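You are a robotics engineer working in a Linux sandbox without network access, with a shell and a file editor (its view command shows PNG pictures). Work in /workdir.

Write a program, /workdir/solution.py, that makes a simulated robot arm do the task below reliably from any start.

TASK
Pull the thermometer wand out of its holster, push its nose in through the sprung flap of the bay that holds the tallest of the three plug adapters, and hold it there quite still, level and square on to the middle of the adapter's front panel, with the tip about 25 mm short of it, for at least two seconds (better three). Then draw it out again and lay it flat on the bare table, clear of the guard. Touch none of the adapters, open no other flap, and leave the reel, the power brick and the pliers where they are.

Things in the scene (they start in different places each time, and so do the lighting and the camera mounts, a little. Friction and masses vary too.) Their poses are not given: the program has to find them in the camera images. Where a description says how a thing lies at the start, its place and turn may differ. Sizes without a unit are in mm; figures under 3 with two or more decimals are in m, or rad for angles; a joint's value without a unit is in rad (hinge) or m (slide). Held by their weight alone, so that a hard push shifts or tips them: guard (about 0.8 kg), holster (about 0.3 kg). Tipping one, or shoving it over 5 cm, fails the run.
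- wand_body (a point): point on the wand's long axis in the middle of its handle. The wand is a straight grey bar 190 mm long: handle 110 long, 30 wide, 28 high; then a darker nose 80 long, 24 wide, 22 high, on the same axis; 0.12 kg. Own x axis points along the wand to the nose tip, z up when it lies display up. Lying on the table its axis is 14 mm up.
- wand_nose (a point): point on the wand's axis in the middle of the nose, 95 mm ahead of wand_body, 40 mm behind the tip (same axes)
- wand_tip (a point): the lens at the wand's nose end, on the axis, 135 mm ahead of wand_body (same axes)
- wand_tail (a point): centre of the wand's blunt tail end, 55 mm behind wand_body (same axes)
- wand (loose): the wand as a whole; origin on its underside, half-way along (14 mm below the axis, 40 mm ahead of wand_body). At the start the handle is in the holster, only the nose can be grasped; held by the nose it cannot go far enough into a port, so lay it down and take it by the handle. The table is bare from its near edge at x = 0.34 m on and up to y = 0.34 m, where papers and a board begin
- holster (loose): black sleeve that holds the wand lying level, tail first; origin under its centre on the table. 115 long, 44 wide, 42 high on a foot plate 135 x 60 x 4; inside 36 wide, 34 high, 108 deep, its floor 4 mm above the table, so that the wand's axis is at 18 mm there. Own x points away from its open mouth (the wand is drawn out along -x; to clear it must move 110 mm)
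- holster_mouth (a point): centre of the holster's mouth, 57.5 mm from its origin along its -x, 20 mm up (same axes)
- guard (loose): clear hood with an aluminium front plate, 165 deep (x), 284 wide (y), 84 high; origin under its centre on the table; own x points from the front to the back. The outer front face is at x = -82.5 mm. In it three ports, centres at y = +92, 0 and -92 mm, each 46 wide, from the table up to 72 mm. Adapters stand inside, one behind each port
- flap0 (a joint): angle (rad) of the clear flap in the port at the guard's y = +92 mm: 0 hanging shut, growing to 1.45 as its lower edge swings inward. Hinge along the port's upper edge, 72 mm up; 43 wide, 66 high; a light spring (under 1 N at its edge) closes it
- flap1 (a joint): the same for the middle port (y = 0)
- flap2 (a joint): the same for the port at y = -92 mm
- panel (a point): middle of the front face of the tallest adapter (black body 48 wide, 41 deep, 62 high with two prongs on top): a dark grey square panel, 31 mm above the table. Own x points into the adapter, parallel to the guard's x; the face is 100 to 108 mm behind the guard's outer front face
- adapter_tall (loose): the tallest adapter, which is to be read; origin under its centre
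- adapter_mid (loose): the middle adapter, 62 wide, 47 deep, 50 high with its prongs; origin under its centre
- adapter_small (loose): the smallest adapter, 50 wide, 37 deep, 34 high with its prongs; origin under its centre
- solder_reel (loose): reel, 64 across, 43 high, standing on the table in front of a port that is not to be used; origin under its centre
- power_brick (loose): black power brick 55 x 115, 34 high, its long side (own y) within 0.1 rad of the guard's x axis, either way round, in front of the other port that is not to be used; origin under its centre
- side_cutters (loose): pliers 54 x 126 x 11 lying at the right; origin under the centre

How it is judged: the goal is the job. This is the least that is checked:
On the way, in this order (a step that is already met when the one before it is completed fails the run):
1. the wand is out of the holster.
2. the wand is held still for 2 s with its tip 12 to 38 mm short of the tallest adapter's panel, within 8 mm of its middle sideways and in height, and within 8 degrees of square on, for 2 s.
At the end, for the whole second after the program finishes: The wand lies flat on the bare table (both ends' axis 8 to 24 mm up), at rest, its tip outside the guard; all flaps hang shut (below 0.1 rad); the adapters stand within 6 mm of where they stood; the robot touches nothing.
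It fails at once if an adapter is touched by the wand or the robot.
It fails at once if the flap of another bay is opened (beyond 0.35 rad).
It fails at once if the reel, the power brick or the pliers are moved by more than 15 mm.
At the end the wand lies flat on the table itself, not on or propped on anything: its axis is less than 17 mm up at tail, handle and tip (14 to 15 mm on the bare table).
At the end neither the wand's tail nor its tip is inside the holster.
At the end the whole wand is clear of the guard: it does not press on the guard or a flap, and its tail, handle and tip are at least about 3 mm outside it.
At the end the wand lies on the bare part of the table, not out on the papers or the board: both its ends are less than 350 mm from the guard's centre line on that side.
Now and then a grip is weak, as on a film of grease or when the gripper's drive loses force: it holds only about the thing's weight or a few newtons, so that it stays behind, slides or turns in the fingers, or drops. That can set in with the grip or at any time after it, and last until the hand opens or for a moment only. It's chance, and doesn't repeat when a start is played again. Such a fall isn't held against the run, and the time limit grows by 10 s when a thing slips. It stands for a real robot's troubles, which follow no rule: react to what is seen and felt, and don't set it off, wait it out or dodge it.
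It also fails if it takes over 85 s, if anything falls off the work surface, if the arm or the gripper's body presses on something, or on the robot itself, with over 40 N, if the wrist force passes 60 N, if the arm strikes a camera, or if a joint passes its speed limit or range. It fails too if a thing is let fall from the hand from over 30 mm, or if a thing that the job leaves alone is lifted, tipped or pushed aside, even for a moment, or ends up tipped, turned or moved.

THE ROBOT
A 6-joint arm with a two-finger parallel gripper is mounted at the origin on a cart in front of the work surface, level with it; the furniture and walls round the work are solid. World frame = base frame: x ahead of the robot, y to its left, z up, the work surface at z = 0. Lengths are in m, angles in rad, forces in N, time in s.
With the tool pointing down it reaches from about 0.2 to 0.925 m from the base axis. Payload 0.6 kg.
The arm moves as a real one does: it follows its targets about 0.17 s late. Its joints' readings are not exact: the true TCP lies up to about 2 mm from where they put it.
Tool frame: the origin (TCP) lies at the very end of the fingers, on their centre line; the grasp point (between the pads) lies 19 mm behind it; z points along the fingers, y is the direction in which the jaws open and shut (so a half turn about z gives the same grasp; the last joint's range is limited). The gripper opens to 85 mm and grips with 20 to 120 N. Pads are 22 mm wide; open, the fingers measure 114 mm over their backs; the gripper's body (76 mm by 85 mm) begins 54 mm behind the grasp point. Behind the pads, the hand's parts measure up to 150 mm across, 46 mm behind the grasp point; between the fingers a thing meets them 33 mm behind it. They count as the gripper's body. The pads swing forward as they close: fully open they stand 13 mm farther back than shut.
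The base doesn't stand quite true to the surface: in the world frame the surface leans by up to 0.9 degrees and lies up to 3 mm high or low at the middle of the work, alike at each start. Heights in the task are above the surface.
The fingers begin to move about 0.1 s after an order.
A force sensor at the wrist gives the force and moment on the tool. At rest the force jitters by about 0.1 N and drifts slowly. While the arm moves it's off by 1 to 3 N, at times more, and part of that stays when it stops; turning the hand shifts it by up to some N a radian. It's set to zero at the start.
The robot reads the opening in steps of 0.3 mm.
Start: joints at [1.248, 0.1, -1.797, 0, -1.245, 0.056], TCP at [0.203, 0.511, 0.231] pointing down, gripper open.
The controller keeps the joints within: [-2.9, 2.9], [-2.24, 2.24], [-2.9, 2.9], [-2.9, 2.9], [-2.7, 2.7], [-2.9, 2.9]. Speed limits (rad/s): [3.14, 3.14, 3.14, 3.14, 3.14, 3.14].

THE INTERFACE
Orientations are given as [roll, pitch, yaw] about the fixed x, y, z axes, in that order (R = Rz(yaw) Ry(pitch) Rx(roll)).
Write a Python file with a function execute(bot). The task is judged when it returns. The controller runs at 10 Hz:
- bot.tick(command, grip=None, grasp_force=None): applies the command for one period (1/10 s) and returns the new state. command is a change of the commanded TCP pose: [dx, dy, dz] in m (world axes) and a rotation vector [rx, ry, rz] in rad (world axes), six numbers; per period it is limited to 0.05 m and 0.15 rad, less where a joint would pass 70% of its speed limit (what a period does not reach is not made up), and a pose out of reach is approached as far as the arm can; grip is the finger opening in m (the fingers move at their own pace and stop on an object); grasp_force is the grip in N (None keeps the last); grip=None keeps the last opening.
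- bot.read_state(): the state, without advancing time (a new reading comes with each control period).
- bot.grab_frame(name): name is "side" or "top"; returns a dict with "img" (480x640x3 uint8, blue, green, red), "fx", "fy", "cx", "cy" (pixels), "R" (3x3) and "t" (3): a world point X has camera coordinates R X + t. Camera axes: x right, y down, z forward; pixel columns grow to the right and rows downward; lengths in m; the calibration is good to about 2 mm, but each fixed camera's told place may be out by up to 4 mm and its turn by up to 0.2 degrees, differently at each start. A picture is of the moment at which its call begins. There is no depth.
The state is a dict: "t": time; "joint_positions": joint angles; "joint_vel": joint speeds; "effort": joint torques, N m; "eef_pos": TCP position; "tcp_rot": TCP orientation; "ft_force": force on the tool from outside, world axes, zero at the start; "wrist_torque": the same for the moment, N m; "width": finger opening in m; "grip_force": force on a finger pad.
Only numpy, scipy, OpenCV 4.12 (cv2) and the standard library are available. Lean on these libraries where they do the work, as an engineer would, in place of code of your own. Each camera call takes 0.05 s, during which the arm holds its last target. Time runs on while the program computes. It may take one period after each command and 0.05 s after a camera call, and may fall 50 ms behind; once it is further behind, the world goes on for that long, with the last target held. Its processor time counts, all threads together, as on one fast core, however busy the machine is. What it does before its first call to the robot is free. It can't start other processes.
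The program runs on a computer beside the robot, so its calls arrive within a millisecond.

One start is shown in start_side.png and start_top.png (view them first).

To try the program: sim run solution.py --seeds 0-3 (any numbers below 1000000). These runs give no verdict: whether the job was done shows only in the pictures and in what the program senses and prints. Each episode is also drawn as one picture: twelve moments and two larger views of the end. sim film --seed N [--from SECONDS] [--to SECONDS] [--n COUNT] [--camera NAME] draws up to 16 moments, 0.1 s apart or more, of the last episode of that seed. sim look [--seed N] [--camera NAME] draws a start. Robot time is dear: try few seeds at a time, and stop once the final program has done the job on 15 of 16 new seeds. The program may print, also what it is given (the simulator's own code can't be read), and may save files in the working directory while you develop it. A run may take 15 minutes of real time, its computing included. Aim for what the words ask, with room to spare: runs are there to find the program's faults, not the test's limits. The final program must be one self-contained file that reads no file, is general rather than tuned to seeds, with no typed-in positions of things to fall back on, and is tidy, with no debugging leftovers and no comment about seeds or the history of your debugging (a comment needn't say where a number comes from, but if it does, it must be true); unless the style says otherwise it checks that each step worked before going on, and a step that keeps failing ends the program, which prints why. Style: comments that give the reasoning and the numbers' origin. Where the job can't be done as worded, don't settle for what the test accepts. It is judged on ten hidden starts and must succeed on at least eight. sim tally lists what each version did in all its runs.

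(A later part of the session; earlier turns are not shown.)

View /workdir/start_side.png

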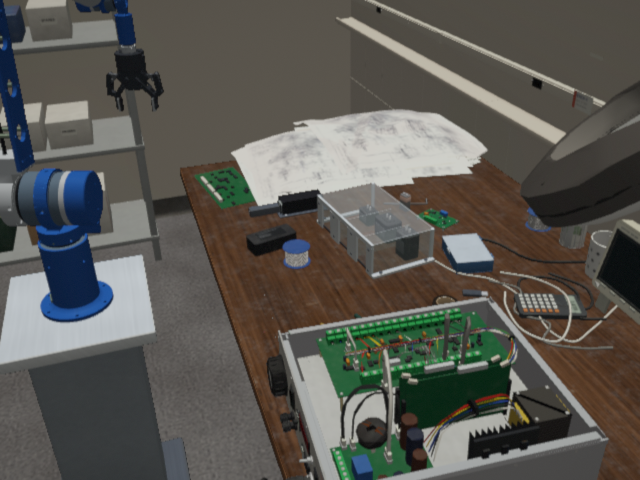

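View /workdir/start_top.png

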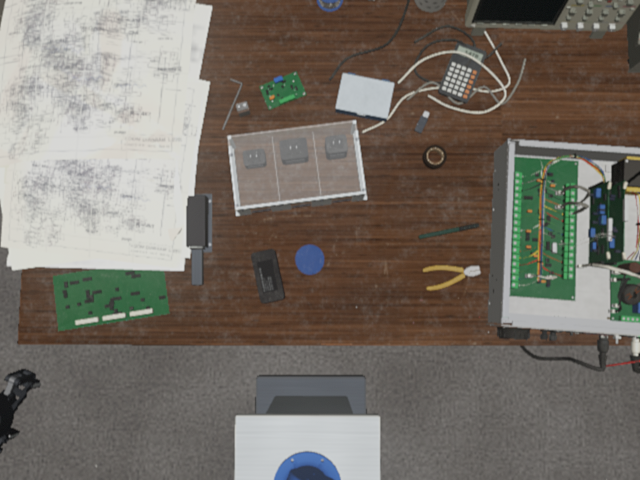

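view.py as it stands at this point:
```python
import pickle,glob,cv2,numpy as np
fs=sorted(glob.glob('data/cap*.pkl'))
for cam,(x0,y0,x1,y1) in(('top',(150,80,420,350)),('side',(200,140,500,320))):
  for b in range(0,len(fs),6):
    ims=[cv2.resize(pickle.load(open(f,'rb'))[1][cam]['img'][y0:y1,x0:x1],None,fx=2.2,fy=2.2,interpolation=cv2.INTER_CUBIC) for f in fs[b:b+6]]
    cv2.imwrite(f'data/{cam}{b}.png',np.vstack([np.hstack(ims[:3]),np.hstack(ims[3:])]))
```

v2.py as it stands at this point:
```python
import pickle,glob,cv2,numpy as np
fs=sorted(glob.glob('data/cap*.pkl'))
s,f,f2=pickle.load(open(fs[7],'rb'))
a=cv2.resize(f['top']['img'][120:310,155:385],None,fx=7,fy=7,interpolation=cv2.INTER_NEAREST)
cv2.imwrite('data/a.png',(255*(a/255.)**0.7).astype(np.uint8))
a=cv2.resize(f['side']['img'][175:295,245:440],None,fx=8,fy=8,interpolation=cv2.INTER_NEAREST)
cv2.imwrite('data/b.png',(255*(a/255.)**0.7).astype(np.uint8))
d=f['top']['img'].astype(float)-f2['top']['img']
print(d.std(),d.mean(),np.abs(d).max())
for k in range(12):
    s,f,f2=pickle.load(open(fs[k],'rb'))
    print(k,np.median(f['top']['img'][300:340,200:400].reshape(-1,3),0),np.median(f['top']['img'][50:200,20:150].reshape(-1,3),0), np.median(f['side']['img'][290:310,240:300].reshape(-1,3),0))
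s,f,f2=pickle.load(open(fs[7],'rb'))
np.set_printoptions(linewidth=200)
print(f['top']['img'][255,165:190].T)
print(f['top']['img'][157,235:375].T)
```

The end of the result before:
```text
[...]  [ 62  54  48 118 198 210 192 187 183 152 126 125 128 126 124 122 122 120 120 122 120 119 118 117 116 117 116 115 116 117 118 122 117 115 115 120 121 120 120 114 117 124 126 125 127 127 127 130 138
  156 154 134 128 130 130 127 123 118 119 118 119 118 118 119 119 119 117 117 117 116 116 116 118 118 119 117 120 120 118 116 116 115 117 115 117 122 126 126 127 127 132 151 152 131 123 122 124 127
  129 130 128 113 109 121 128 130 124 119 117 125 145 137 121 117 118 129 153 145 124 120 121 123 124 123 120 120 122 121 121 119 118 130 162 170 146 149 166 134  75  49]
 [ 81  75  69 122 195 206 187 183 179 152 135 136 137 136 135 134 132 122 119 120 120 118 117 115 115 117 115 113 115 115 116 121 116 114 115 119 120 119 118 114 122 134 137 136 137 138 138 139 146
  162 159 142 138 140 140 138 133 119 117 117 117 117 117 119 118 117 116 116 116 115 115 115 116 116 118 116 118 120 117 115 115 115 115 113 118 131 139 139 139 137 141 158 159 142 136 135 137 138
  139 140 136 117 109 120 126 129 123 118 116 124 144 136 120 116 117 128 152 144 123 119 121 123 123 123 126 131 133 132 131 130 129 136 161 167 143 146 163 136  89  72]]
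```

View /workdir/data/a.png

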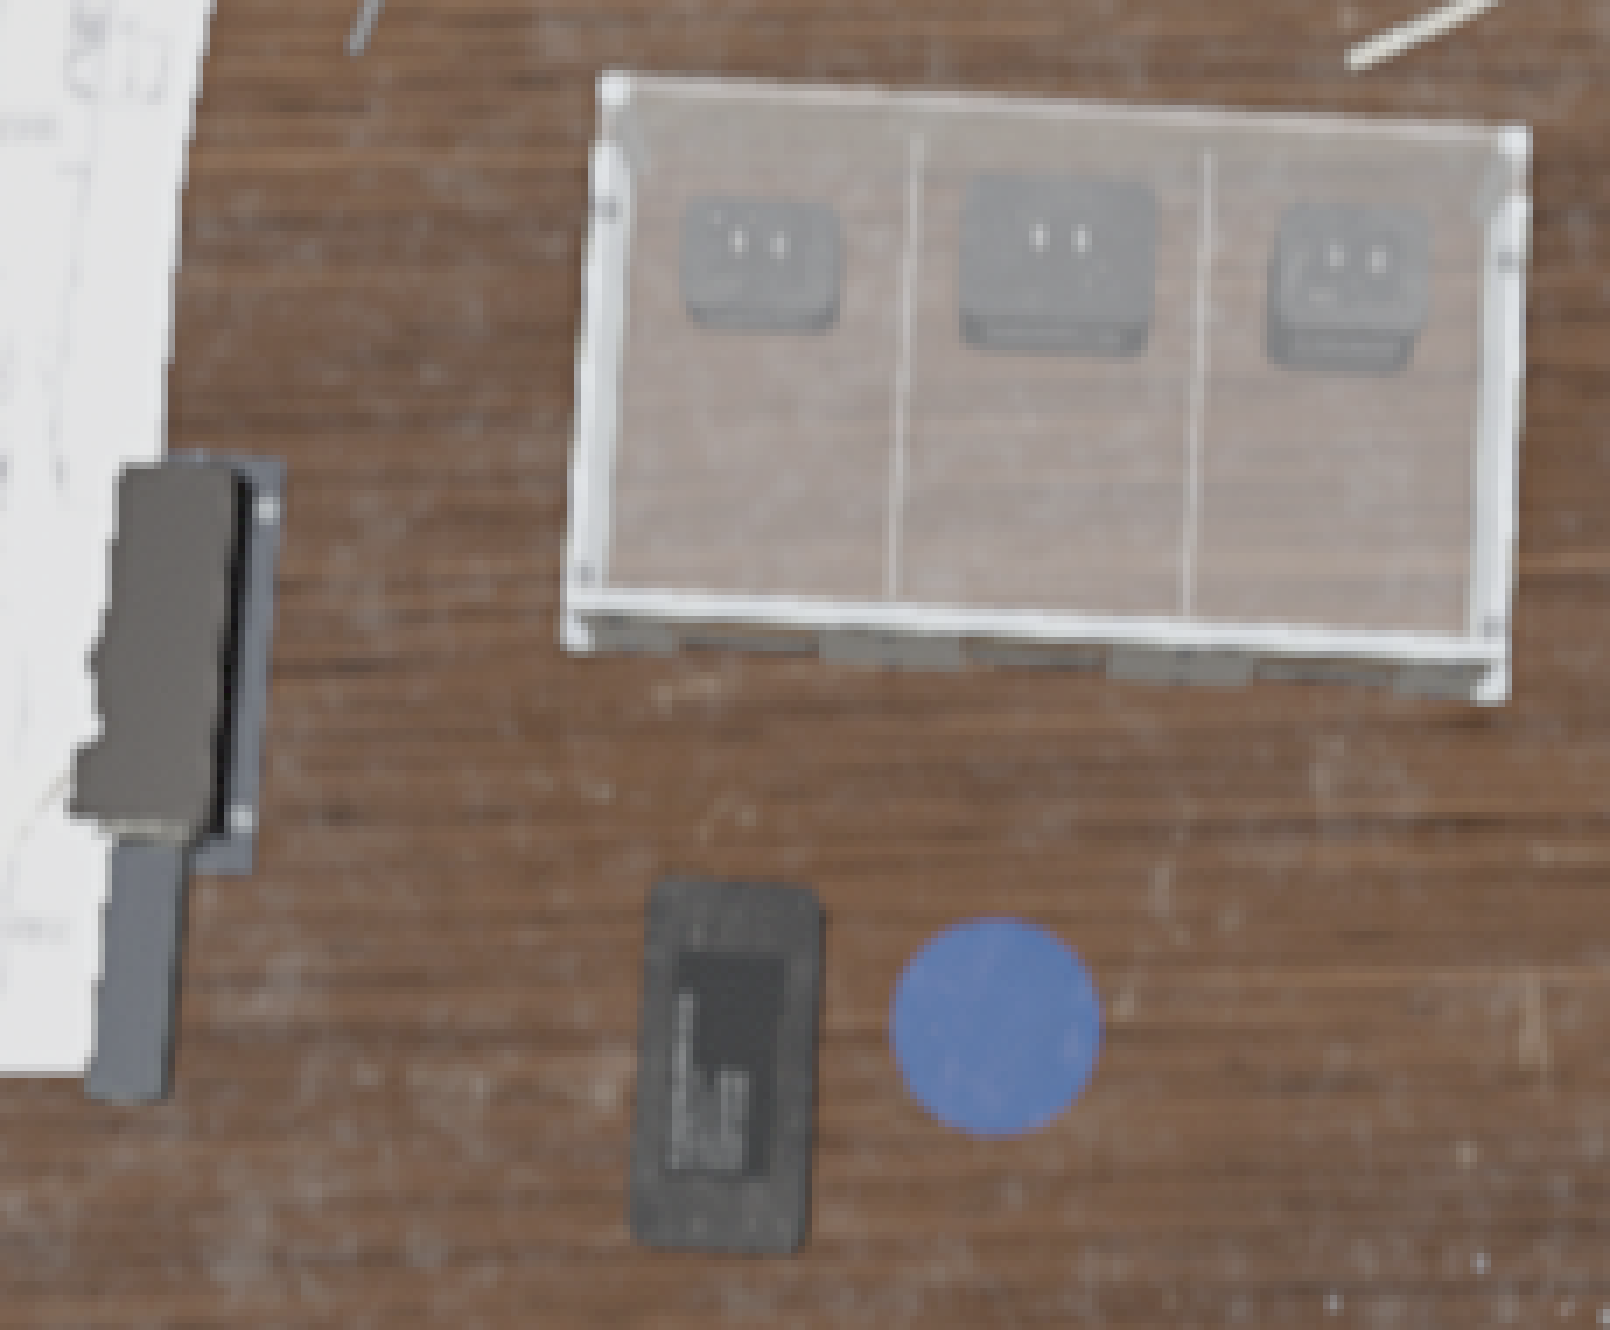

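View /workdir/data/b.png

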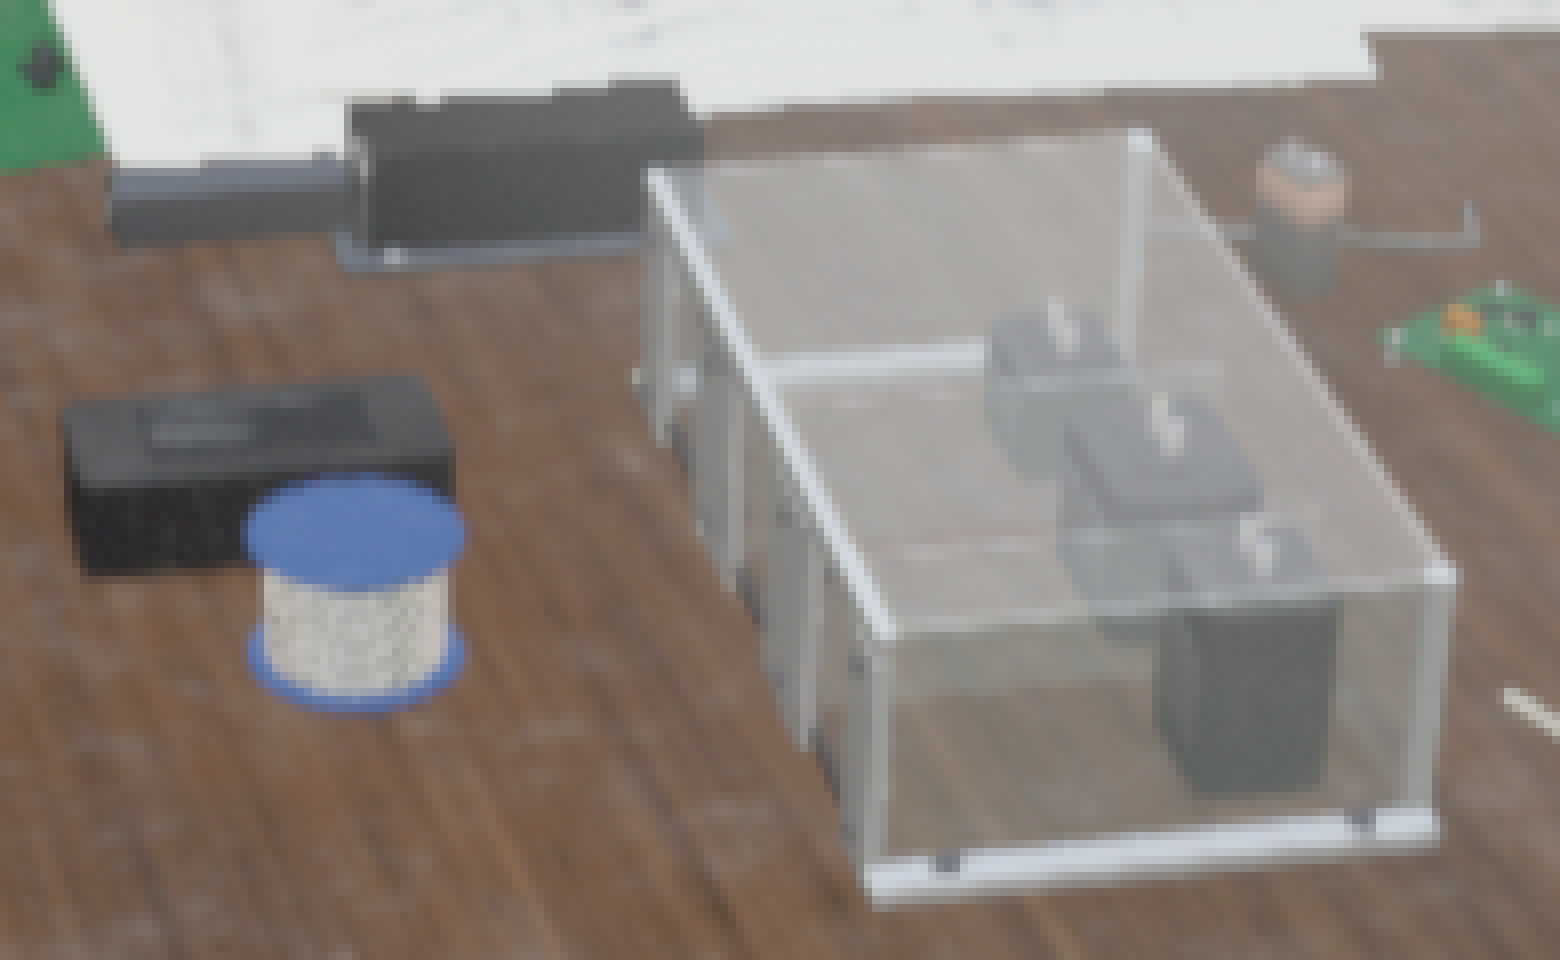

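```bash
cd /workdir; cat > p1.py <<'E'
import pickle,glob,cv2,numpy as np
from scipy import ndimage as ndi
fs=sorted(glob.glob('data/cap*.pkl'))
def proj(f,P):
    C=P@np.asarray(f['R']).T+f['t']
    return np.stack([f['fx']*C[...,0]/C[...,2]+f['cx'],f['fy']*C[...,1]/C[...,2]+f['cy']],-1)
def rect(f,z,xs,ys,pose=(0,0,0)):
    X,Y=np.meshgrid(xs,ys,indexing='ij');c,s=np.cos(pose[2]),np.sin(pose[2])
    uv=proj(f,np.stack([pose[0]+c*X-s*Y,pose[1]+s*X+c*Y,0*X+z],-1)).astype(np.float32)
    return cv2.remap(f['img'],uv[...,0],uv[...,1],cv2.INTER_CUBIC)
if __name__=='__main__':
  ims=[];tm=None
  for k,fn in enumerate(fs):
    s,f,f2=pickle.load(open(fn,'rb'))
    xs=np.arange(1.0,0.28,-.001);ys=np.arange(.5,-.5,-.001)
    im=rect(f['top'],0,xs,ys); ims.append(im)
    g=cv2.cvtColor(im,cv2.COLOR_BGR2GRAY).astype(np.float32)
    if k==0: g0=g
    out=[]
    for (r0,r1,c0,c1) in((520,680,0,130),(20,140,380,520),(220,340,740,900)):
        out.append(np.round(cv2.phaseCorrelate(g0[r0:r1,c0:c1].copy(),g[r0:r1,c0:c1].copy(),cv2.createHanningWindow((c1-c0,r1-r0),cv2.CV_32F))[0],1))
    print(k,out)
  m=np.mean(ims,0).astype(np.uint8); m=(255*(m/255.)**0.7).astype(np.uint8)
  for x in np.arange(.3,1,.1): cv2.line(m,(0,int((1-x)*1000)),(1000,int((1-x)*1000)),(0,255,255),1); cv2.putText(m,'%.1f'%x,(960,int((1-x)*1000)),0,.5,(0,0,255))
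  for y in np.arange(-.4,.5,.1): cv2.line(m,(int((.5-y)*1000),0),(int((.5-y)*1000),720),(0,255,255),1);cv2.putText(m,'%.1f'%y,(int((.5-y)*1000),15),0,.5,(0,0,255))
  cv2.imwrite('data/a.png',cv2.resize(m,None,fx=1.5,fy=1.5))
E
python3 p1.py
```

View /workdir/data/a.png

```text
0 [array([0.5, 0. ]), array([0., 0.]), array([-0.,  0.])]
1 [array([ 4.2, -6. ]), array([ 5.1, -6.2]), array([ 6.6, -5.9])]
2 [array([ 3.3, -6.3]), array([ 3.8, -7.7]), array([ 3.9, -7. ])]
3 [array([ 8.7, -1.8]), array([ 7.6, -2.9]), array([ 9.5, -3.4])]
4 [array([ 2.3, -0.9]), array([2.4, 1.1]), array([1.8, 1.9])]
5 [array([ 5.2, -4.4]), array([ 4.7, -2.8]), array([ 4.6, -2.1])]
6 [array([ 6.4, -0.9]), array([ 3.5, -2.7]), array([ 5.2, -4.1])]
7 [array([6.9, 0.5]), array([ 4.5, -1.8]), array([ 5.5, -3.5])]
8 [array([ 7.3, -1.4]), array([ 7.1, -2.6]), array([ 7.7, -3.4])]
9 [array([ 3.4, -7.1]), array([ 3.6, -8.1]), array([ 4.7, -7.4])]
10 [array([ 3.1, -3.7]), array([ 3.6, -2.5]), array([ 3.5, -3.3])]
11 [array([6.5, 3.2]), array([5. , 3.7]), array([5.5, 2.8])]
```

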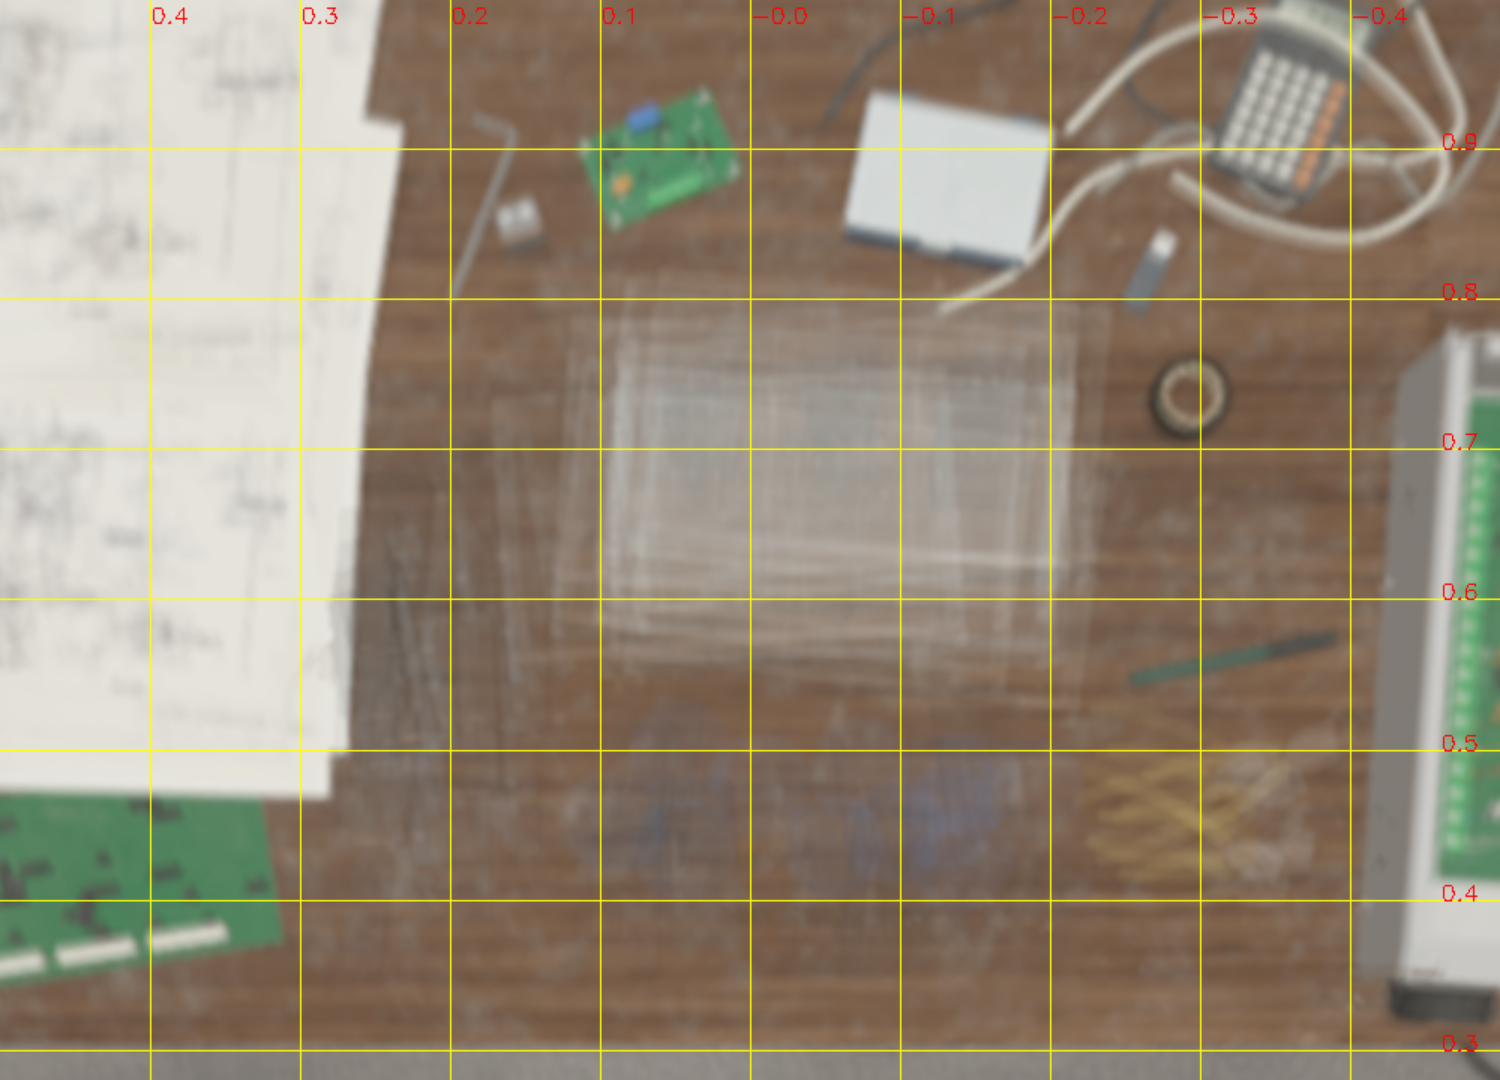

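```bash
cd /workdir; cat > vis.py <<'E'
import itertools
import cv2
import numpy as np
from scipy.ndimage import map_coordinates
from scipy.optimize import minimize
from scipy.spatial.transform import Rotation
cv2.setNumThreads(1)
MM=1e-3
def box(x0,x1,width,z0,z1): return np.array([[x0,-width/2,z0],[x1,width/2,z1]])*MM
HANDLE=box(-55,55,30,-14,14); NOSE=box(55,135,24,-11,11)
SLEEVE=box(-57.5,57.5,44,0,42); FOOT=box(-67.5,67.5,60,0,4)
GUARD=box(-82.5,82.5,284,0,84)
BRICK=box(-57.5,57.5,55,0,34)
ADAPTERS={'tall':box(0,41,48,0,62),'mid':box(0,47,62,0,36),'small':box(0,37,50,0,22)}
def rot(yaw,pitch=0.):
    c,s,cp,sp=np.cos(yaw),np.sin(yaw),np.cos(pitch),np.sin(pitch)
    return np.array([[c*cp,-s,c*sp],[s*cp,c,s*sp],[-sp,0,cp]])
def place(pose,pts): return np.asarray(pts)@rot(*pose[3:]).T+pose[:3]
def local(pose,pts): return (np.asarray(pts)-pose[:3])@rot(*pose[3:])
def corners(b): return np.array(list(itertools.product(*b.T)))
class View:
    def __init__(s,f,shift=np.zeros(3)):
        s.R=np.asarray(f['R']); s.eye=-s.R.T@f['t']+shift
        s.f=np.array([f['fx'],f['fy']]); s.c=np.array([f['cx'],f['cy']])
        img=f['img'].astype(np.float32)
        few=img[::4,::4].reshape(-1,3); lum=few.sum(1)
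        white=np.median(few[lum>np.percentile(lum,96)],0)
        s.img=img/white
        s.lum=s.img.mean(2)
        red=s.img[...,2]-s.img[...,0]
        uv=np.round(s.project(grid(.34,.6,-.2,.2,.01,0))).astype(int)
        s.wood=red/np.median(red[uv[...,1],uv[...,0]])
        s.wood_lum=np.median(s.lum[uv[...,1],uv[...,0]])
        s.dark=(1-np.minimum(s.wood,1.2))*np.clip((1-s.lum)/.55,0,1)
    def project(s,P):
        C=(P-s.eye)@s.R.T
        return C[...,:2]/C[...,2:]*s.f+s.c
    def sample(s,m,P):
        uv=s.project(P).astype(np.float32)
        return cv2.remap(m,uv[...,0],uv[...,1],cv2.INTER_LINEAR)
def grid(x0,x1,y0,y1,step,z):
    X,Y=np.meshgrid(np.arange(x0,x1,step),np.arange(y0,y1,step),indexing='ij')
    return np.stack([X,Y,np.full_like(X,z)],-1)
AREA=(.2,.95,-.45,.45)
def search(view,m,z,parts,yaws,step=.003):
    G=grid(*AREA,step,z); M=view.sample(m,G)
    r=max(np.abs(b[:,:2]).max() for b,w in parts)*1.2; n=int(r/step)+1
    T=grid(-n*step,(n+.5)*step,-n*step,(n+.5)*step,step,0)
    best=(-1e9,None)
    for yaw in yaws:
        L=T@rot(yaw); K=np.zeros(L.shape[:2],np.float32); used=np.zeros(K.shape,bool)
        for b,w in parts:
            ins=np.all((L[...,:2]>=b[0,:2])&(L[...,:2]<=b[1,:2]),-1)&~used
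            K[ins]=w/ins.sum(); used|=ins
        S=cv2.filter2D(M,-1,K,borderType=cv2.BORDER_CONSTANT)
        i=np.unravel_index(S.argmax(),S.shape)
        if S[i]>best[0]: best=(S[i],np.array([*G[i][:2],0,yaw,0]))
    return best
def grown(b,d): return b+np.array([[-d],[d]])
def outline(view,pose,boxes):
    pts,normals=[],[]
    cs=[corners(b) for b in boxes]; uvs=[view.project(place(pose,c)) for c in cs]
    hulls=[cv2.convexHull(uv.astype(np.float32),returnPoints=False)[:,0] for uv in uvs]
    for k,(c,uv,h) in enumerate(zip(cs,uvs,hulls)):
        for i,j in zip(h,np.roll(h,-1)):
            d=uv[j]-uv[i]; L=np.linalg.norm(d)
            for t in np.arange(1,L-1)/L:
                q=uv[i]+t*d
                if all(cv2.pointPolygonTest(uvs[o][hulls[o]].astype(np.float32),tuple(q),True)<-.7 for o in range(len(boxes)) if o!=k):
                    pts.append(c[i]+t*(c[j]-c[i])); normals.append([d[1]/L,-d[0]/L])
    return np.array(pts),np.array(normals)
def contrast(view,m,pose,pts,normals,reach=1.):
    uv=view.project(place(pose,pts))
    v=map_coordinates(m,np.concatenate([uv-reach*normals,uv+reach*normals]).T[::-1],order=1)
    return v[:len(uv)]-v[len(uv):]
def refine(view,m,pose,boxes,moves):
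    moves=np.array(moves,float)
    for reach in(2.5,1.):
        pts,nm=outline(view,pose,boxes)
        r=minimize(lambda a:-contrast(view,m,pose+a@moves,pts,nm,reach).mean(),np.zeros(len(moves)),method='Nelder-Mead',
            options=dict(initial_simplex=np.vstack([np.zeros(len(moves)),reach*np.eye(len(moves))]),xatol=.1,fatol=1e-3))
        pose=pose+r.x@moves
    return -r.fun,pose
PLANAR=[[MM,0,0,0,0],[0,MM,0,0,0],[0,0,0,.01,0]]
E
cat > t1.py <<'E'
from vis import *
import pickle,glob,time
fs=sorted(glob.glob('data/cap*.pkl'))
from p1 import rect
outs=[];G=[];G0=[];H=[]
def draw(im,v,pose,boxes,col,S,o):
    p,n=outline(v,pose,boxes)
    for q in v.project(place(pose,p))[::2]: cv2.circle(im,tuple(np.round((q-o+.5)*S-.5).astype(int)),0,col,-1)
for k,fn in enumerate(fs):
    s,f,f2=pickle.load(open(fn,'rb')); t=time.time()
    v=View(f['top'])
    bright=np.clip(v.lum/v.wood_lum-1,0,.6)/.6
    sg,g=search(v,bright,.084,[(GUARD,1),(grown(GUARD,.02),-1)],np.arange(-.3,.31,.05))
    sg2,g=refine(v,bright,g,[GUARD],PLANAR)
    NH=box(-139.5,-59.5,24,7,29)
    dk=np.clip(v.dark,0,1)
    sh,h=search(v,dk,.025,[(NH,.5),(box(-60,65,52,0,1),.5),(grown(NH,.015),-.6),(grown(FOOT,.012),-.4)],np.arange(-.5,.51,.05))
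    sh2,h=refine(v,v.dark,h,[NH,SLEEVE,FOOT],PLANAR)
    sn2,n=refine(v,v.dark,h,[NH,box(-59.5,-40,30,4,32)],PLANAR)
    print(k,'%.2f %.2f'%(sg,sg2),g.round(4),'%.2f %.2f'%(sh,sh2),h.round(4),(n-h).round(4),round(time.time()-t,2))
    im=cv2.resize(f['top']['img'][100:320,150:400],None,fx=3,fy=3,interpolation=cv2.INTER_CUBIC)
    draw(im,v,g,[GUARD],(0,0,255),3,np.array([150,100]));draw(im,v,h,[NH,SLEEVE,FOOT],(0,255,0),3,np.array([150,100]))
    outs.append(im)
    G.append(rect(f['top'],.084,np.arange(.12,-.12,-.00025),np.arange(.16,-.16,-.00025),g[[0,1,3]]))
    H.append(rect(f['top'],.029,np.arange(.08,-.16,-.00025),np.arange(.05,-.05,-.00025),h[[0,1,3]]))
cv2.imwrite('data/a.png',np.vstack([np.hstack(outs[i:i+3]) for i in(0,6)]))
m=np.mean(G,0).astype(np.uint8)
for x in(-.0825,.0825): cv2.line(m,(0,int((.12-x)*4000)),(1280,int((.12-x)*4000)),(0,0,255))
for y in(-.142,.142,.046,-.046): cv2.line(m,(int((.16-y)*4000),0),(int((.16-y)*4000),300),(0,0,255))
hh=np.mean(H,0).astype(np.uint8)
cv2.rectangle(hh,(200-48,int((.08+.0595)*4000)),(200+48,int((.08+.1395)*4000)),(0,255,0))
cv2.imwrite('data/b.png',np.hstack([m,hh]))
E
python3 t1.py
```

View /workdir/data/a.png

View /workdir/data/b.png

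```text
0 0.69 0.44 [ 0.6773 -0.0584  0.      0.116   0.    ] 0.79 1.12 [0.649  0.1667 0.     0.154  0.    ] [-0.002  -0.0004  0.     -0.002   0.    ] 0.38
1 0.76 0.55 [ 0.6405 -0.0259  0.     -0.1282  0.    ] 0.73 0.76 [ 0.6195  0.2352  0.     -0.1021  0.    ] [-0.0022  0.0013  0.      0.0087  0.    ] 0.32
2 0.72 0.44 [ 0.6864 -0.053   0.     -0.1068  0.    ] 0.74 1.16 [0.5756 0.1848 0.     0.1176 0.    ] [-0.0012 -0.0001  0.     -0.0006  0.    ] 0.23
3 0.80 0.54 [ 0.6354 -0.0457  0.      0.0226  0.    ] 0.77 0.82 [0.5758 0.2522 0.     0.1117 0.    ] [-0.0006 -0.0005  0.     -0.0049  0.    ] 0.24
4 0.73 0.53 [ 0.6529 -0.0566  0.     -0.1112  0.    ] 0.70 0.92 [0.5608 0.2382 0.     0.2225 0.    ] [-0.0016 -0.0012  0.     -0.0068  0.    ] 0.24
5 0.69 0.44 [ 0.6992 -0.056   0.     -0.0596  0.    ] 0.61 0.95 [0.5629 0.2156 0.     0.0528 0.    ] [-0.0015  0.0005  0.      0.0065  0.    ] 0.23
6 0.75 0.52 [ 0.6463 -0.0569  0.     -0.0277  0.    ] 0.72 0.92 [0.5708 0.1535 0.     0.0241 0.    ] [-0.0026  0.0017  0.      0.0166  0.    ] 0.24
7 0.72 0.47 [ 0.6749 -0.0224  0.     -0.0679  0.    ] 0.73 0.78 [ 0.5974  0.255   0.     -0.068   0.    ] [-0.0019 -0.0022  0.     -0.0187  0.    ] 0.23
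8 0.75 0.57 [0.6409 0.0169 0.     0.0753 0.    ] 0.61 0.83 [ 0.4947  0.2414  0.     -0.0902  0.    ] [-0.0037 -0.0007  0.     -0.0083  0.    ] 0.23
9 0.65 0.46 [ 0.6877 -0.0484  0.      0.0692  0.    ] 0.71 0.99 [0.5269 0.1872 0.     0.0438 0.    ] [-0.0021 -0.0012  0.     -0.0101  0.    ] 0.23
10 0.68 0.48 [ 0.7011 -0.0745  0.     -0.0942  0.    ] 0.64 0.75 [0.6354 0.217  0.     0.09   0.    ] [-0.0023 -0.001   0.     -0.0077  0.    ] 0.23
11 0.78 0.51 [ 0.6164 -0.0767  0.     -0.1208  0.    ] 0.75 0.99 [0.545  0.2466 0.     0.2075 0.    ] [-0.002  -0.0012  0.     -0.0078  0.    ] 0.24
```

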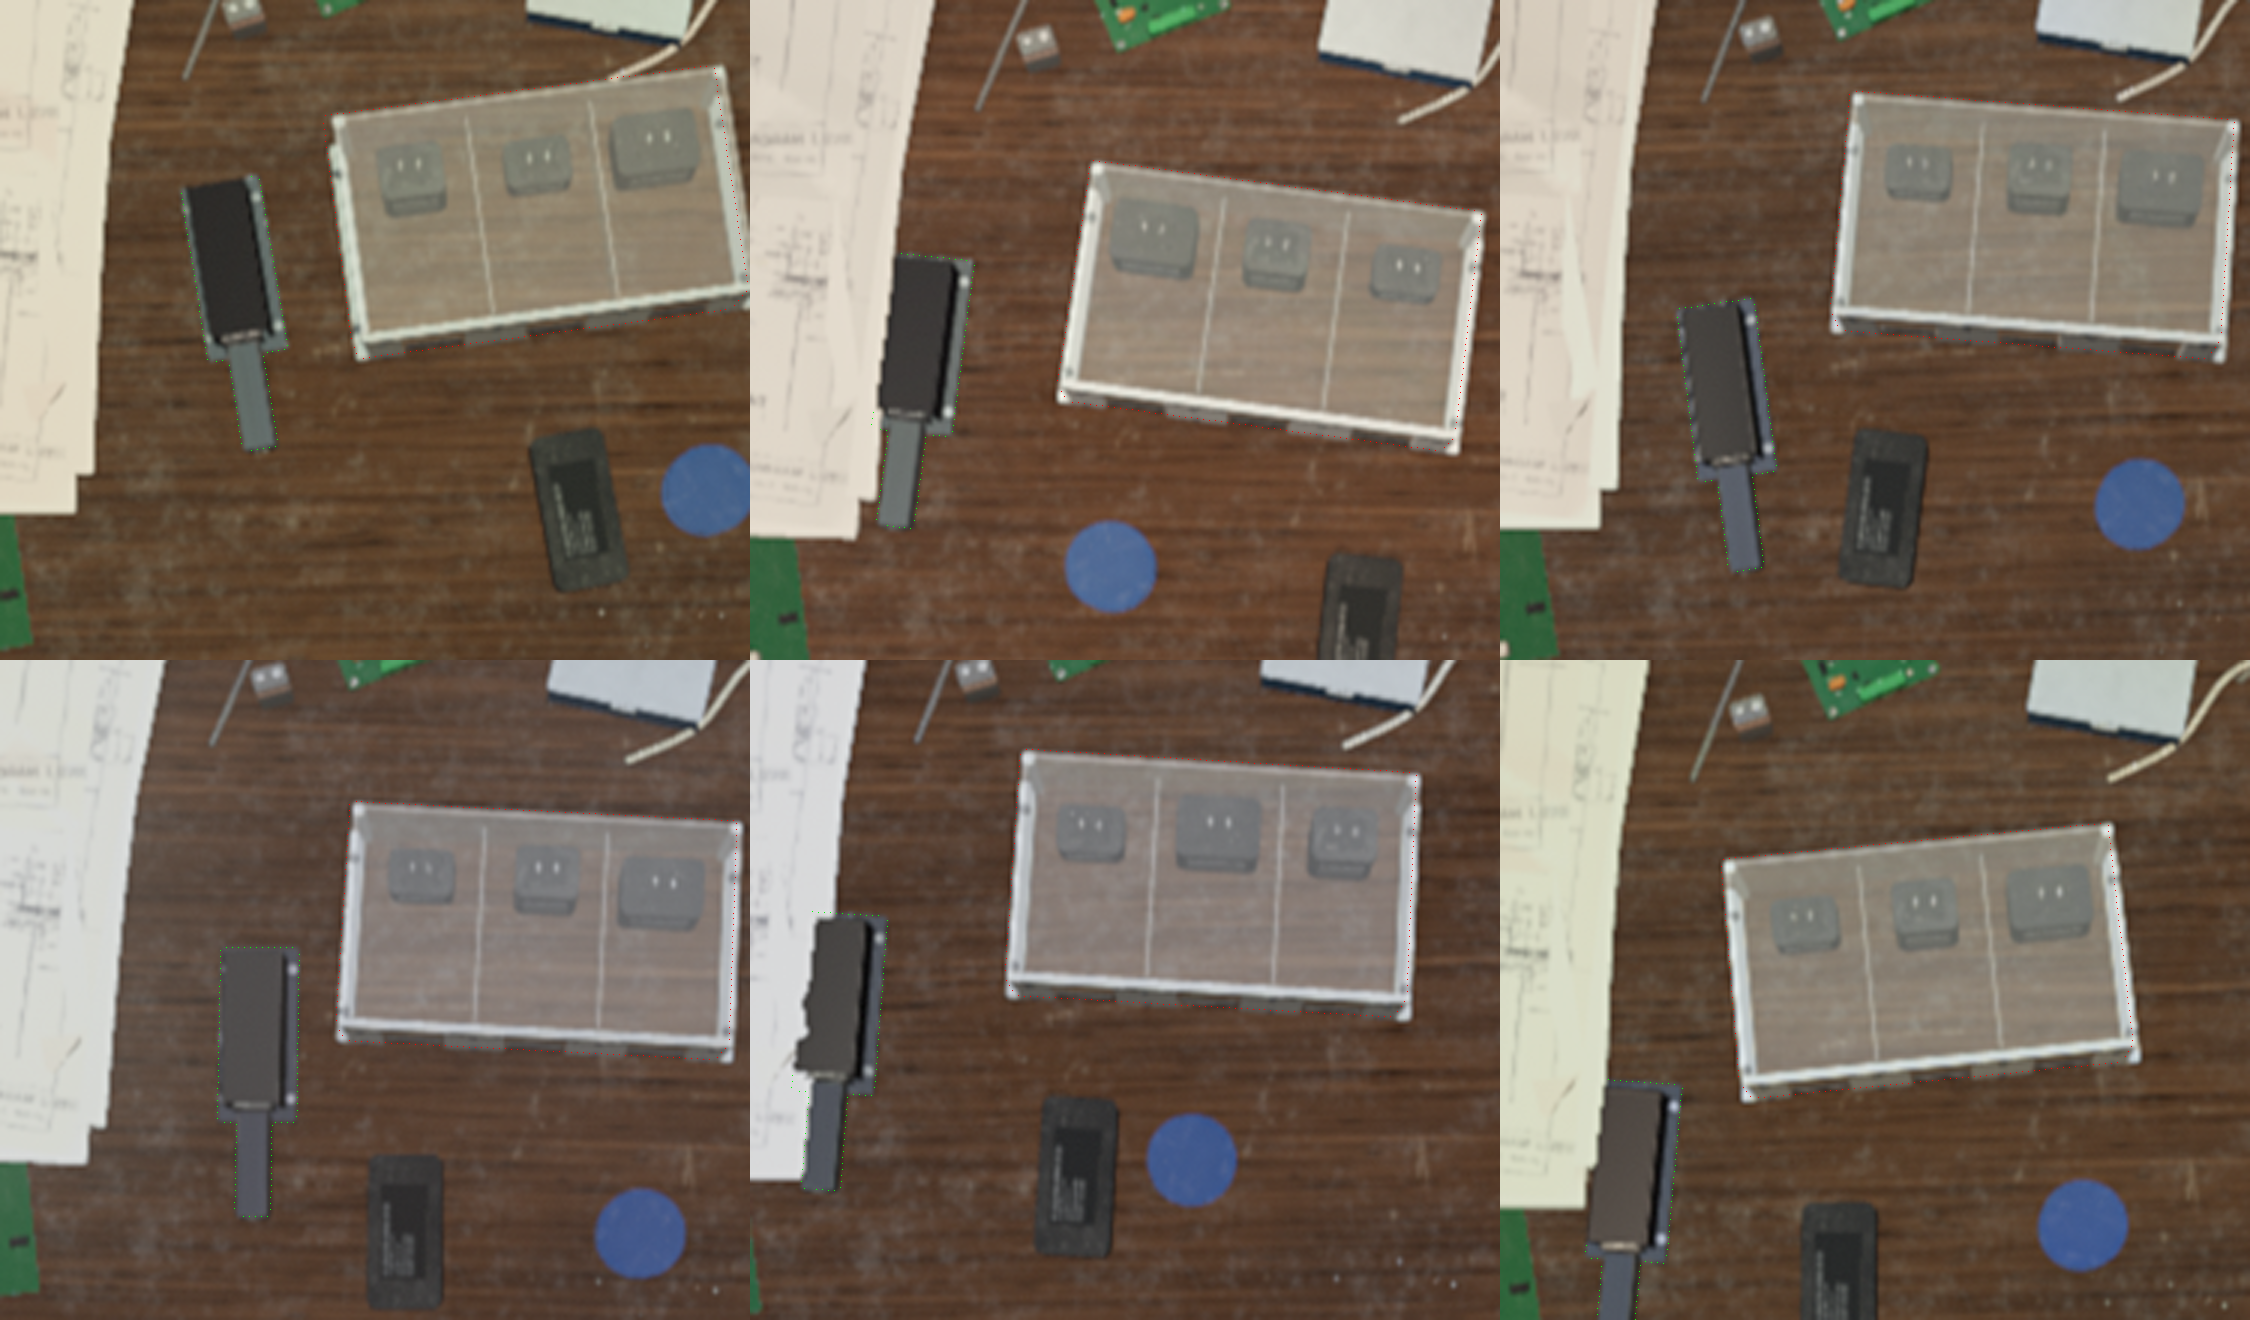

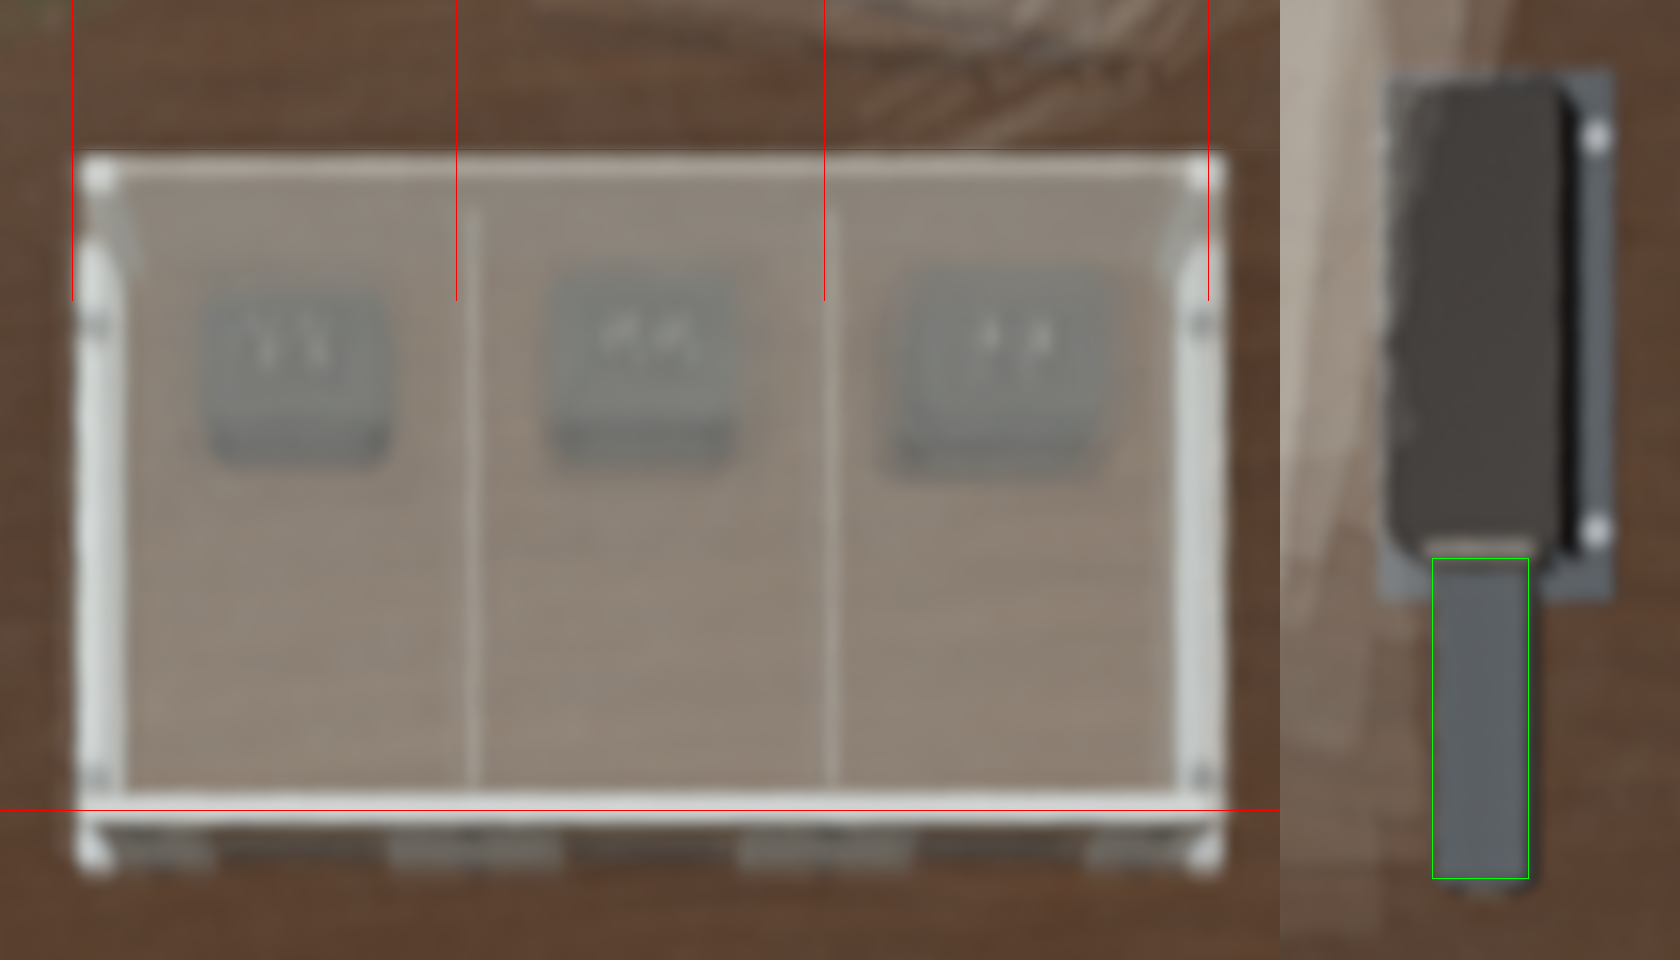

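```bash
cd /workdir; cat > exp1.py <<'E'
import numpy as np
from scipy.spatial.transform import Rotation as Ro
np.set_printoptions(precision=4,suppress=True,linewidth=200)
def execute(bot):
    s=bot.read_state(); p=s['eef_pos'].copy(); R=Ro.from_euler('xyz',s['tcp_rot']); yaw=s['tcp_rot'][2]
    def step(q,y,g=None):
        nonlocal p,R,s,yaw
        R2=Ro.from_euler('xyz',[np.pi,0,y])
        s=bot.tick(np.r_[q-p,(R2*R.inv()).as_rotvec()],grip=g); p=q.copy();R=R2;yaw=y
    def move(q,y,T,g=None,log=False):
        p0=p.copy();y0=yaw;n=int(T*10)
        for i in range(1,n+6):
            u=min(i/n,1);u=u*u*(3-2*u)
            step(p0+(np.array(q)-p0)*u,y0+(y-y0)*u,g)
            if log: print(round(s['t'],2),(s['eef_pos']-p)*1e3,s['ft_force'],s['wrist_torque'],s['width'],s['grip_force'])
    move([.38,.22,.1],0,2,0.0,True)
    for x,y in((.38,.22),(.36,-.15),(.53,.02),(.36,.02)):
        move([x,y,.1],0,1.8); move([x,y,.012],0,.8)
        f0=s['ft_force'].copy()
        for i in range(50):
            step(p-[0,0,.0005],0)
            d=s['ft_force']-f0
            if d[2]>1: break
        print('contact',x,y,p[2],s['eef_pos'],d)
        for i in range(4):
            step(p,0); print('   ',s['eef_pos'],s['ft_force']-f0)
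        for i in range(6):
            step(p+[0,0,.0004],0); print('  up',p[2].round(4),s['eef_pos'],s['ft_force']-f0)
        move([x,y,.1],0,.6)
E
sim run exp1.py --seeds 0
```

```text
seed 0: ran (36.2 s)
  peaks (forces smoothed over 0.04 s; joint_speed as a share of its limit): {'wrist_N': 14.23, 'joint_speed': 0.26}
  printed:
    0.1 [-1.2871  2.0873  0.9911] [-0.1449  0.0542  0.0518] [ 0.0058  0.007  -0.0012] 0.08526399999999999 0.0
    0.2 [-4.2226  7.323   3.5169] [-0.5468  0.7537  0.2569] [0.0241 0.0167 0.0063] 0.073292 0.0
    0.3 [-7.4664 12.8097  6.0128] [-0.4288  0.5051  0.5149] [0.0192 0.0207 0.0078] 0.058984 0.0
    0.4 [-10.4019  17.7419   8.2402] [-0.6748  0.3915  0.6914] [ 0.0158  0.0053 -0.0088] 0.044092 0.0
    0.5 [-12.9267  22.0263  10.1923] [0.188  0.3784 0.5135] [ 0.0129 -0.0032 -0.0022] 0.028324 0.0
    0.6 [-15.0215  25.6903  11.893 ] [-0.1123  0.055   0.0615] [ 0.0116 -0.0165 -0.0034] 0.012264 0.0
    0.7 [-16.7957  28.8105  13.3343] [ 0.1838 -0.112   0.1988] [ 0.004  -0.0306 -0.0021] 0.000292 0.0
    0.8 [-18.2139  31.2713  14.4786] [ 0.8757 -0.0494 -0.5611] [-0.0052 -0.0491 -0.0095] 0.0 0.0
    0.9 [-19.2601  33.0355  15.3015] [ 1.1819 -1.2086 -0.2322] [-0.0145 -0.0602 -0.0127] 0.0 0.0
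    1.0 [-19.8605  34.0912  15.7727] [ 2.5064 -0.655  -0.6613] [-0.0309 -0.0762 -0.0124] 0.0 0.0
    1.1 [-20.135   34.4776  15.9455] [ 2.7874 -1.2827 -0.2619] [-0.0443 -0.0879 -0.022 ] 0.0 0.0
    1.2 [-19.9597  34.206   15.8265] [ 3.9388 -0.7189 -0.3645] [-0.0583 -0.1051 -0.0182] 0.0 0.0
    1.3 [-19.3982  33.1948  15.3782] [ 2.198  -2.239  -0.2843] [-0.0691 -0.1108 -0.0305] 0.0 0.0
    1.4 [-18.3928  31.4588  14.6178] [ 3.7656 -1.2022 -0.4938] [-0.0905 -0.134  -0.0327] 0.0 0.0
    1.5 [-17.0315  29.0919  13.9002] [ 4.4185 -2.0677 -0.0277] [-0.0997 -0.1433 -0.0384] 0.0 0.0
    1.6 [-15.178   26.0565  12.8342] [ 4.3104 -2.5511  0.3632] [-0.1309 -0.1493 -0.0391] 0.0 0.0
    1.7 [-12.9276  22.2365  11.207 ] [ 4.3996 -3.6877 -0.1662] [-0.1473 -0.1524 -0.0414] 0.0 0.0
    1.8 [-10.355   17.6943   9.1743] [ 3.9997 -3.6991 -0.346 ] [-0.1557 -0.1567 -0.0479] 0.0 0.0
    1.9 [-7.343  12.4434  6.7782] [ 5.0017 -4.6228 -0.0971] [-0.1699 -0.1623 -0.0494] 0.0 0.0
    2.0 [-3.7686  6.7389  4.0318] [ 4.8233 -4.7523 -0.0286] [-0.1769 -0.1681 -0.0483] 0.0 0.0
    2.1 [-1.1492  2.5621  1.9087] [ 4.5564 -4.6543  0.0891] [-0.1769 -0.1678 -0.0499] 0.0 0.0
    2.2 [-0.2185  1.2076  1.1142] [ 4.361  -4.5557 -0.0879] [-0.1524 -0.1545 -0.0552] 0.0 0.0
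    2.3 [0.0403 1.0254 0.9597] [ 4.4002 -4.2815 -0.0225] [-0.1512 -0.1524 -0.0566] 0.0 0.0
    2.4 [0.0291 1.0369 0.8432] [ 4.4384 -4.3165 -0.1181] [-0.1518 -0.1436 -0.0519] 0.0 0.0
    2.5 [0.0971 1.0394 0.8349] [ 4.3805 -4.3818 -0.0331] [-0.1516 -0.1466 -0.0499] 0.0 0.0
    contact 0.38 0.22 -0.0010000000000000104 [0.3802 0.2206 0.0005] [-0.3579 -0.5397  2.4136]
        [0.3802 0.2206 0.0004] [-1.849  -1.0258  8.125 ]
        [0.3802 0.2206 0.0004] [-2.075  -1.0472  8.9149]
        [0.3802 0.2206 0.0004] [-2.2077 -1.1298  9.1941]
        [0.3802 0.2206 0.0004] [-2.2497 -1.0763  9.2771]
      up -0.0006 [0.3802 0.2206 0.0004] [-2.2498 -1.1534  9.2545]
      up -0.0002 [0.3802 0.2206 0.0004] [-2.2334 -1.1785  9.2809]
      up 0.0002 [0.3803 0.2206 0.0004] [-1.5174 -0.8349  8.3837]
      up 0.0006 [0.3802 0.2206 0.0004] [-0.5999 -0.4247  4.4479]
      up 0.001 [0.3802 0.2205 0.0005] [ 0.3749 -0.037   0.4287]
      up 0.0014 [0.3798 0.2203 0.0007] [-0.0517 -0.2452 -0.0546]
    contact 0.36 -0.15 0.0009999999999999896 [ 0.3602 -0.1494  0.0024] [-0.1577  0.0818  1.02  ]
        [ 0.3602 -0.1494  0.0024] [-2.1115  0.6135  9.5914]
        [ 0.3602 -0.1494  0.0024] [-2.2311  0.7061 10.5377]
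        [ 0.3602 -0.1494  0.0024] [-2.4188  0.8181 10.7741]
        [ 0.3602 -0.1494  0.0024] [-2.5141  0.7576 10.8588]
      up 0.0014 [ 0.3602 -0.1494  0.0024] [-2.4754  0.836  10.8262]
      up 0.0018 [ 0.3602 -0.1495  0.0024] [-2.4938  0.7104 10.8543]
      up 0.0022 [ 0.3602 -0.1494  0.0024] [-1.7456  0.4022  8.6465]
      up 0.0026 [ 0.3602 -0.1495  0.0024] [-0.6252  0.0512  3.9075]
      up 0.003 [ 0.3601 -0.1494  0.0025] [-0.1245  0.1671 -0.0919]
      up 0.0034 [ 0.3598 -0.1493  0.0028] [-0.0538  0.0862 -0.3293]
    contact 0.53 0.02 -1.0408340855860843e-17 [0.5303 0.0206 0.0016] [-1.3433 -0.3393  5.4064]
        [0.5302 0.0206 0.0016] [-1.8881 -0.1555  7.2874]
        [0.5302 0.0206 0.0016] [-2.2491 -0.3259  7.8738]
        [0.5302 0.0206 0.0015] [-2.4751 -0.2823  8.016 ]
        [0.5302 0.0206 0.0015] [-2.5126 -0.3839  8.0778]
      up 0.0004 [0.5302 0.0206 0.0015] [-2.4581 -0.3033  8.0852]
      up 0.0008 [0.5302 0.0206 0.0015] [-2.437  -0.3267  8.0795]
      up 0.0012 [0.5302 0.0205 0.0015] [-1.957  -0.3555  7.5003]
      up 0.0016 [0.5302 0.0206 0.0016] [-1.0612 -0.1869  6.203 ]
      up 0.002 [0.5302 0.0206 0.0016] [-0.0747 -0.2843  2.8201]
      up 0.0024 [0.53   0.0205 0.0016] [-0.19   -0.2403  0.1209]
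    contact 0.36 0.02 -1.0408340855860843e-17 [0.3602 0.0206 0.0015] [-1.7821 -0.1929  6.2378]
        [0.3602 0.0206 0.0015] [-3.3312  0.4753 12.4548]
        [0.3603 0.0206 0.0015] [-3.9228  0.4107 13.8698]
        [0.3602 0.0206 0.0015] [-3.9673  0.4238 13.9315]
        [0.3602 0.0206 0.0015] [-3.971   0.3523 13.8612]
      up 0.0004 [0.3603 0.0206 0.0015] [-3.9567  0.408  13.7994]
      up 0.0008 [0.3602 0.0206 0.0015] [-3.6247  0.4685 13.0669]
      up 0.0012 [0.3602 0.0206 0.0015] [-2.5422  0.4602 10.7415]
      up 0.0016 [0.3602 0.0206 0.0015] [-1.0935  0.27    4.7766]
      up 0.002 [0.3602 0.0206 0.0016] [-0.036  -0.0409  0.2011]
      up 0.0024 [0.3599 0.0205 0.0019] [ 0.0529 -0.118   0.1701]
seed 0 drawn, picture: /workdir/pics/film_13_0.png
1 run
```

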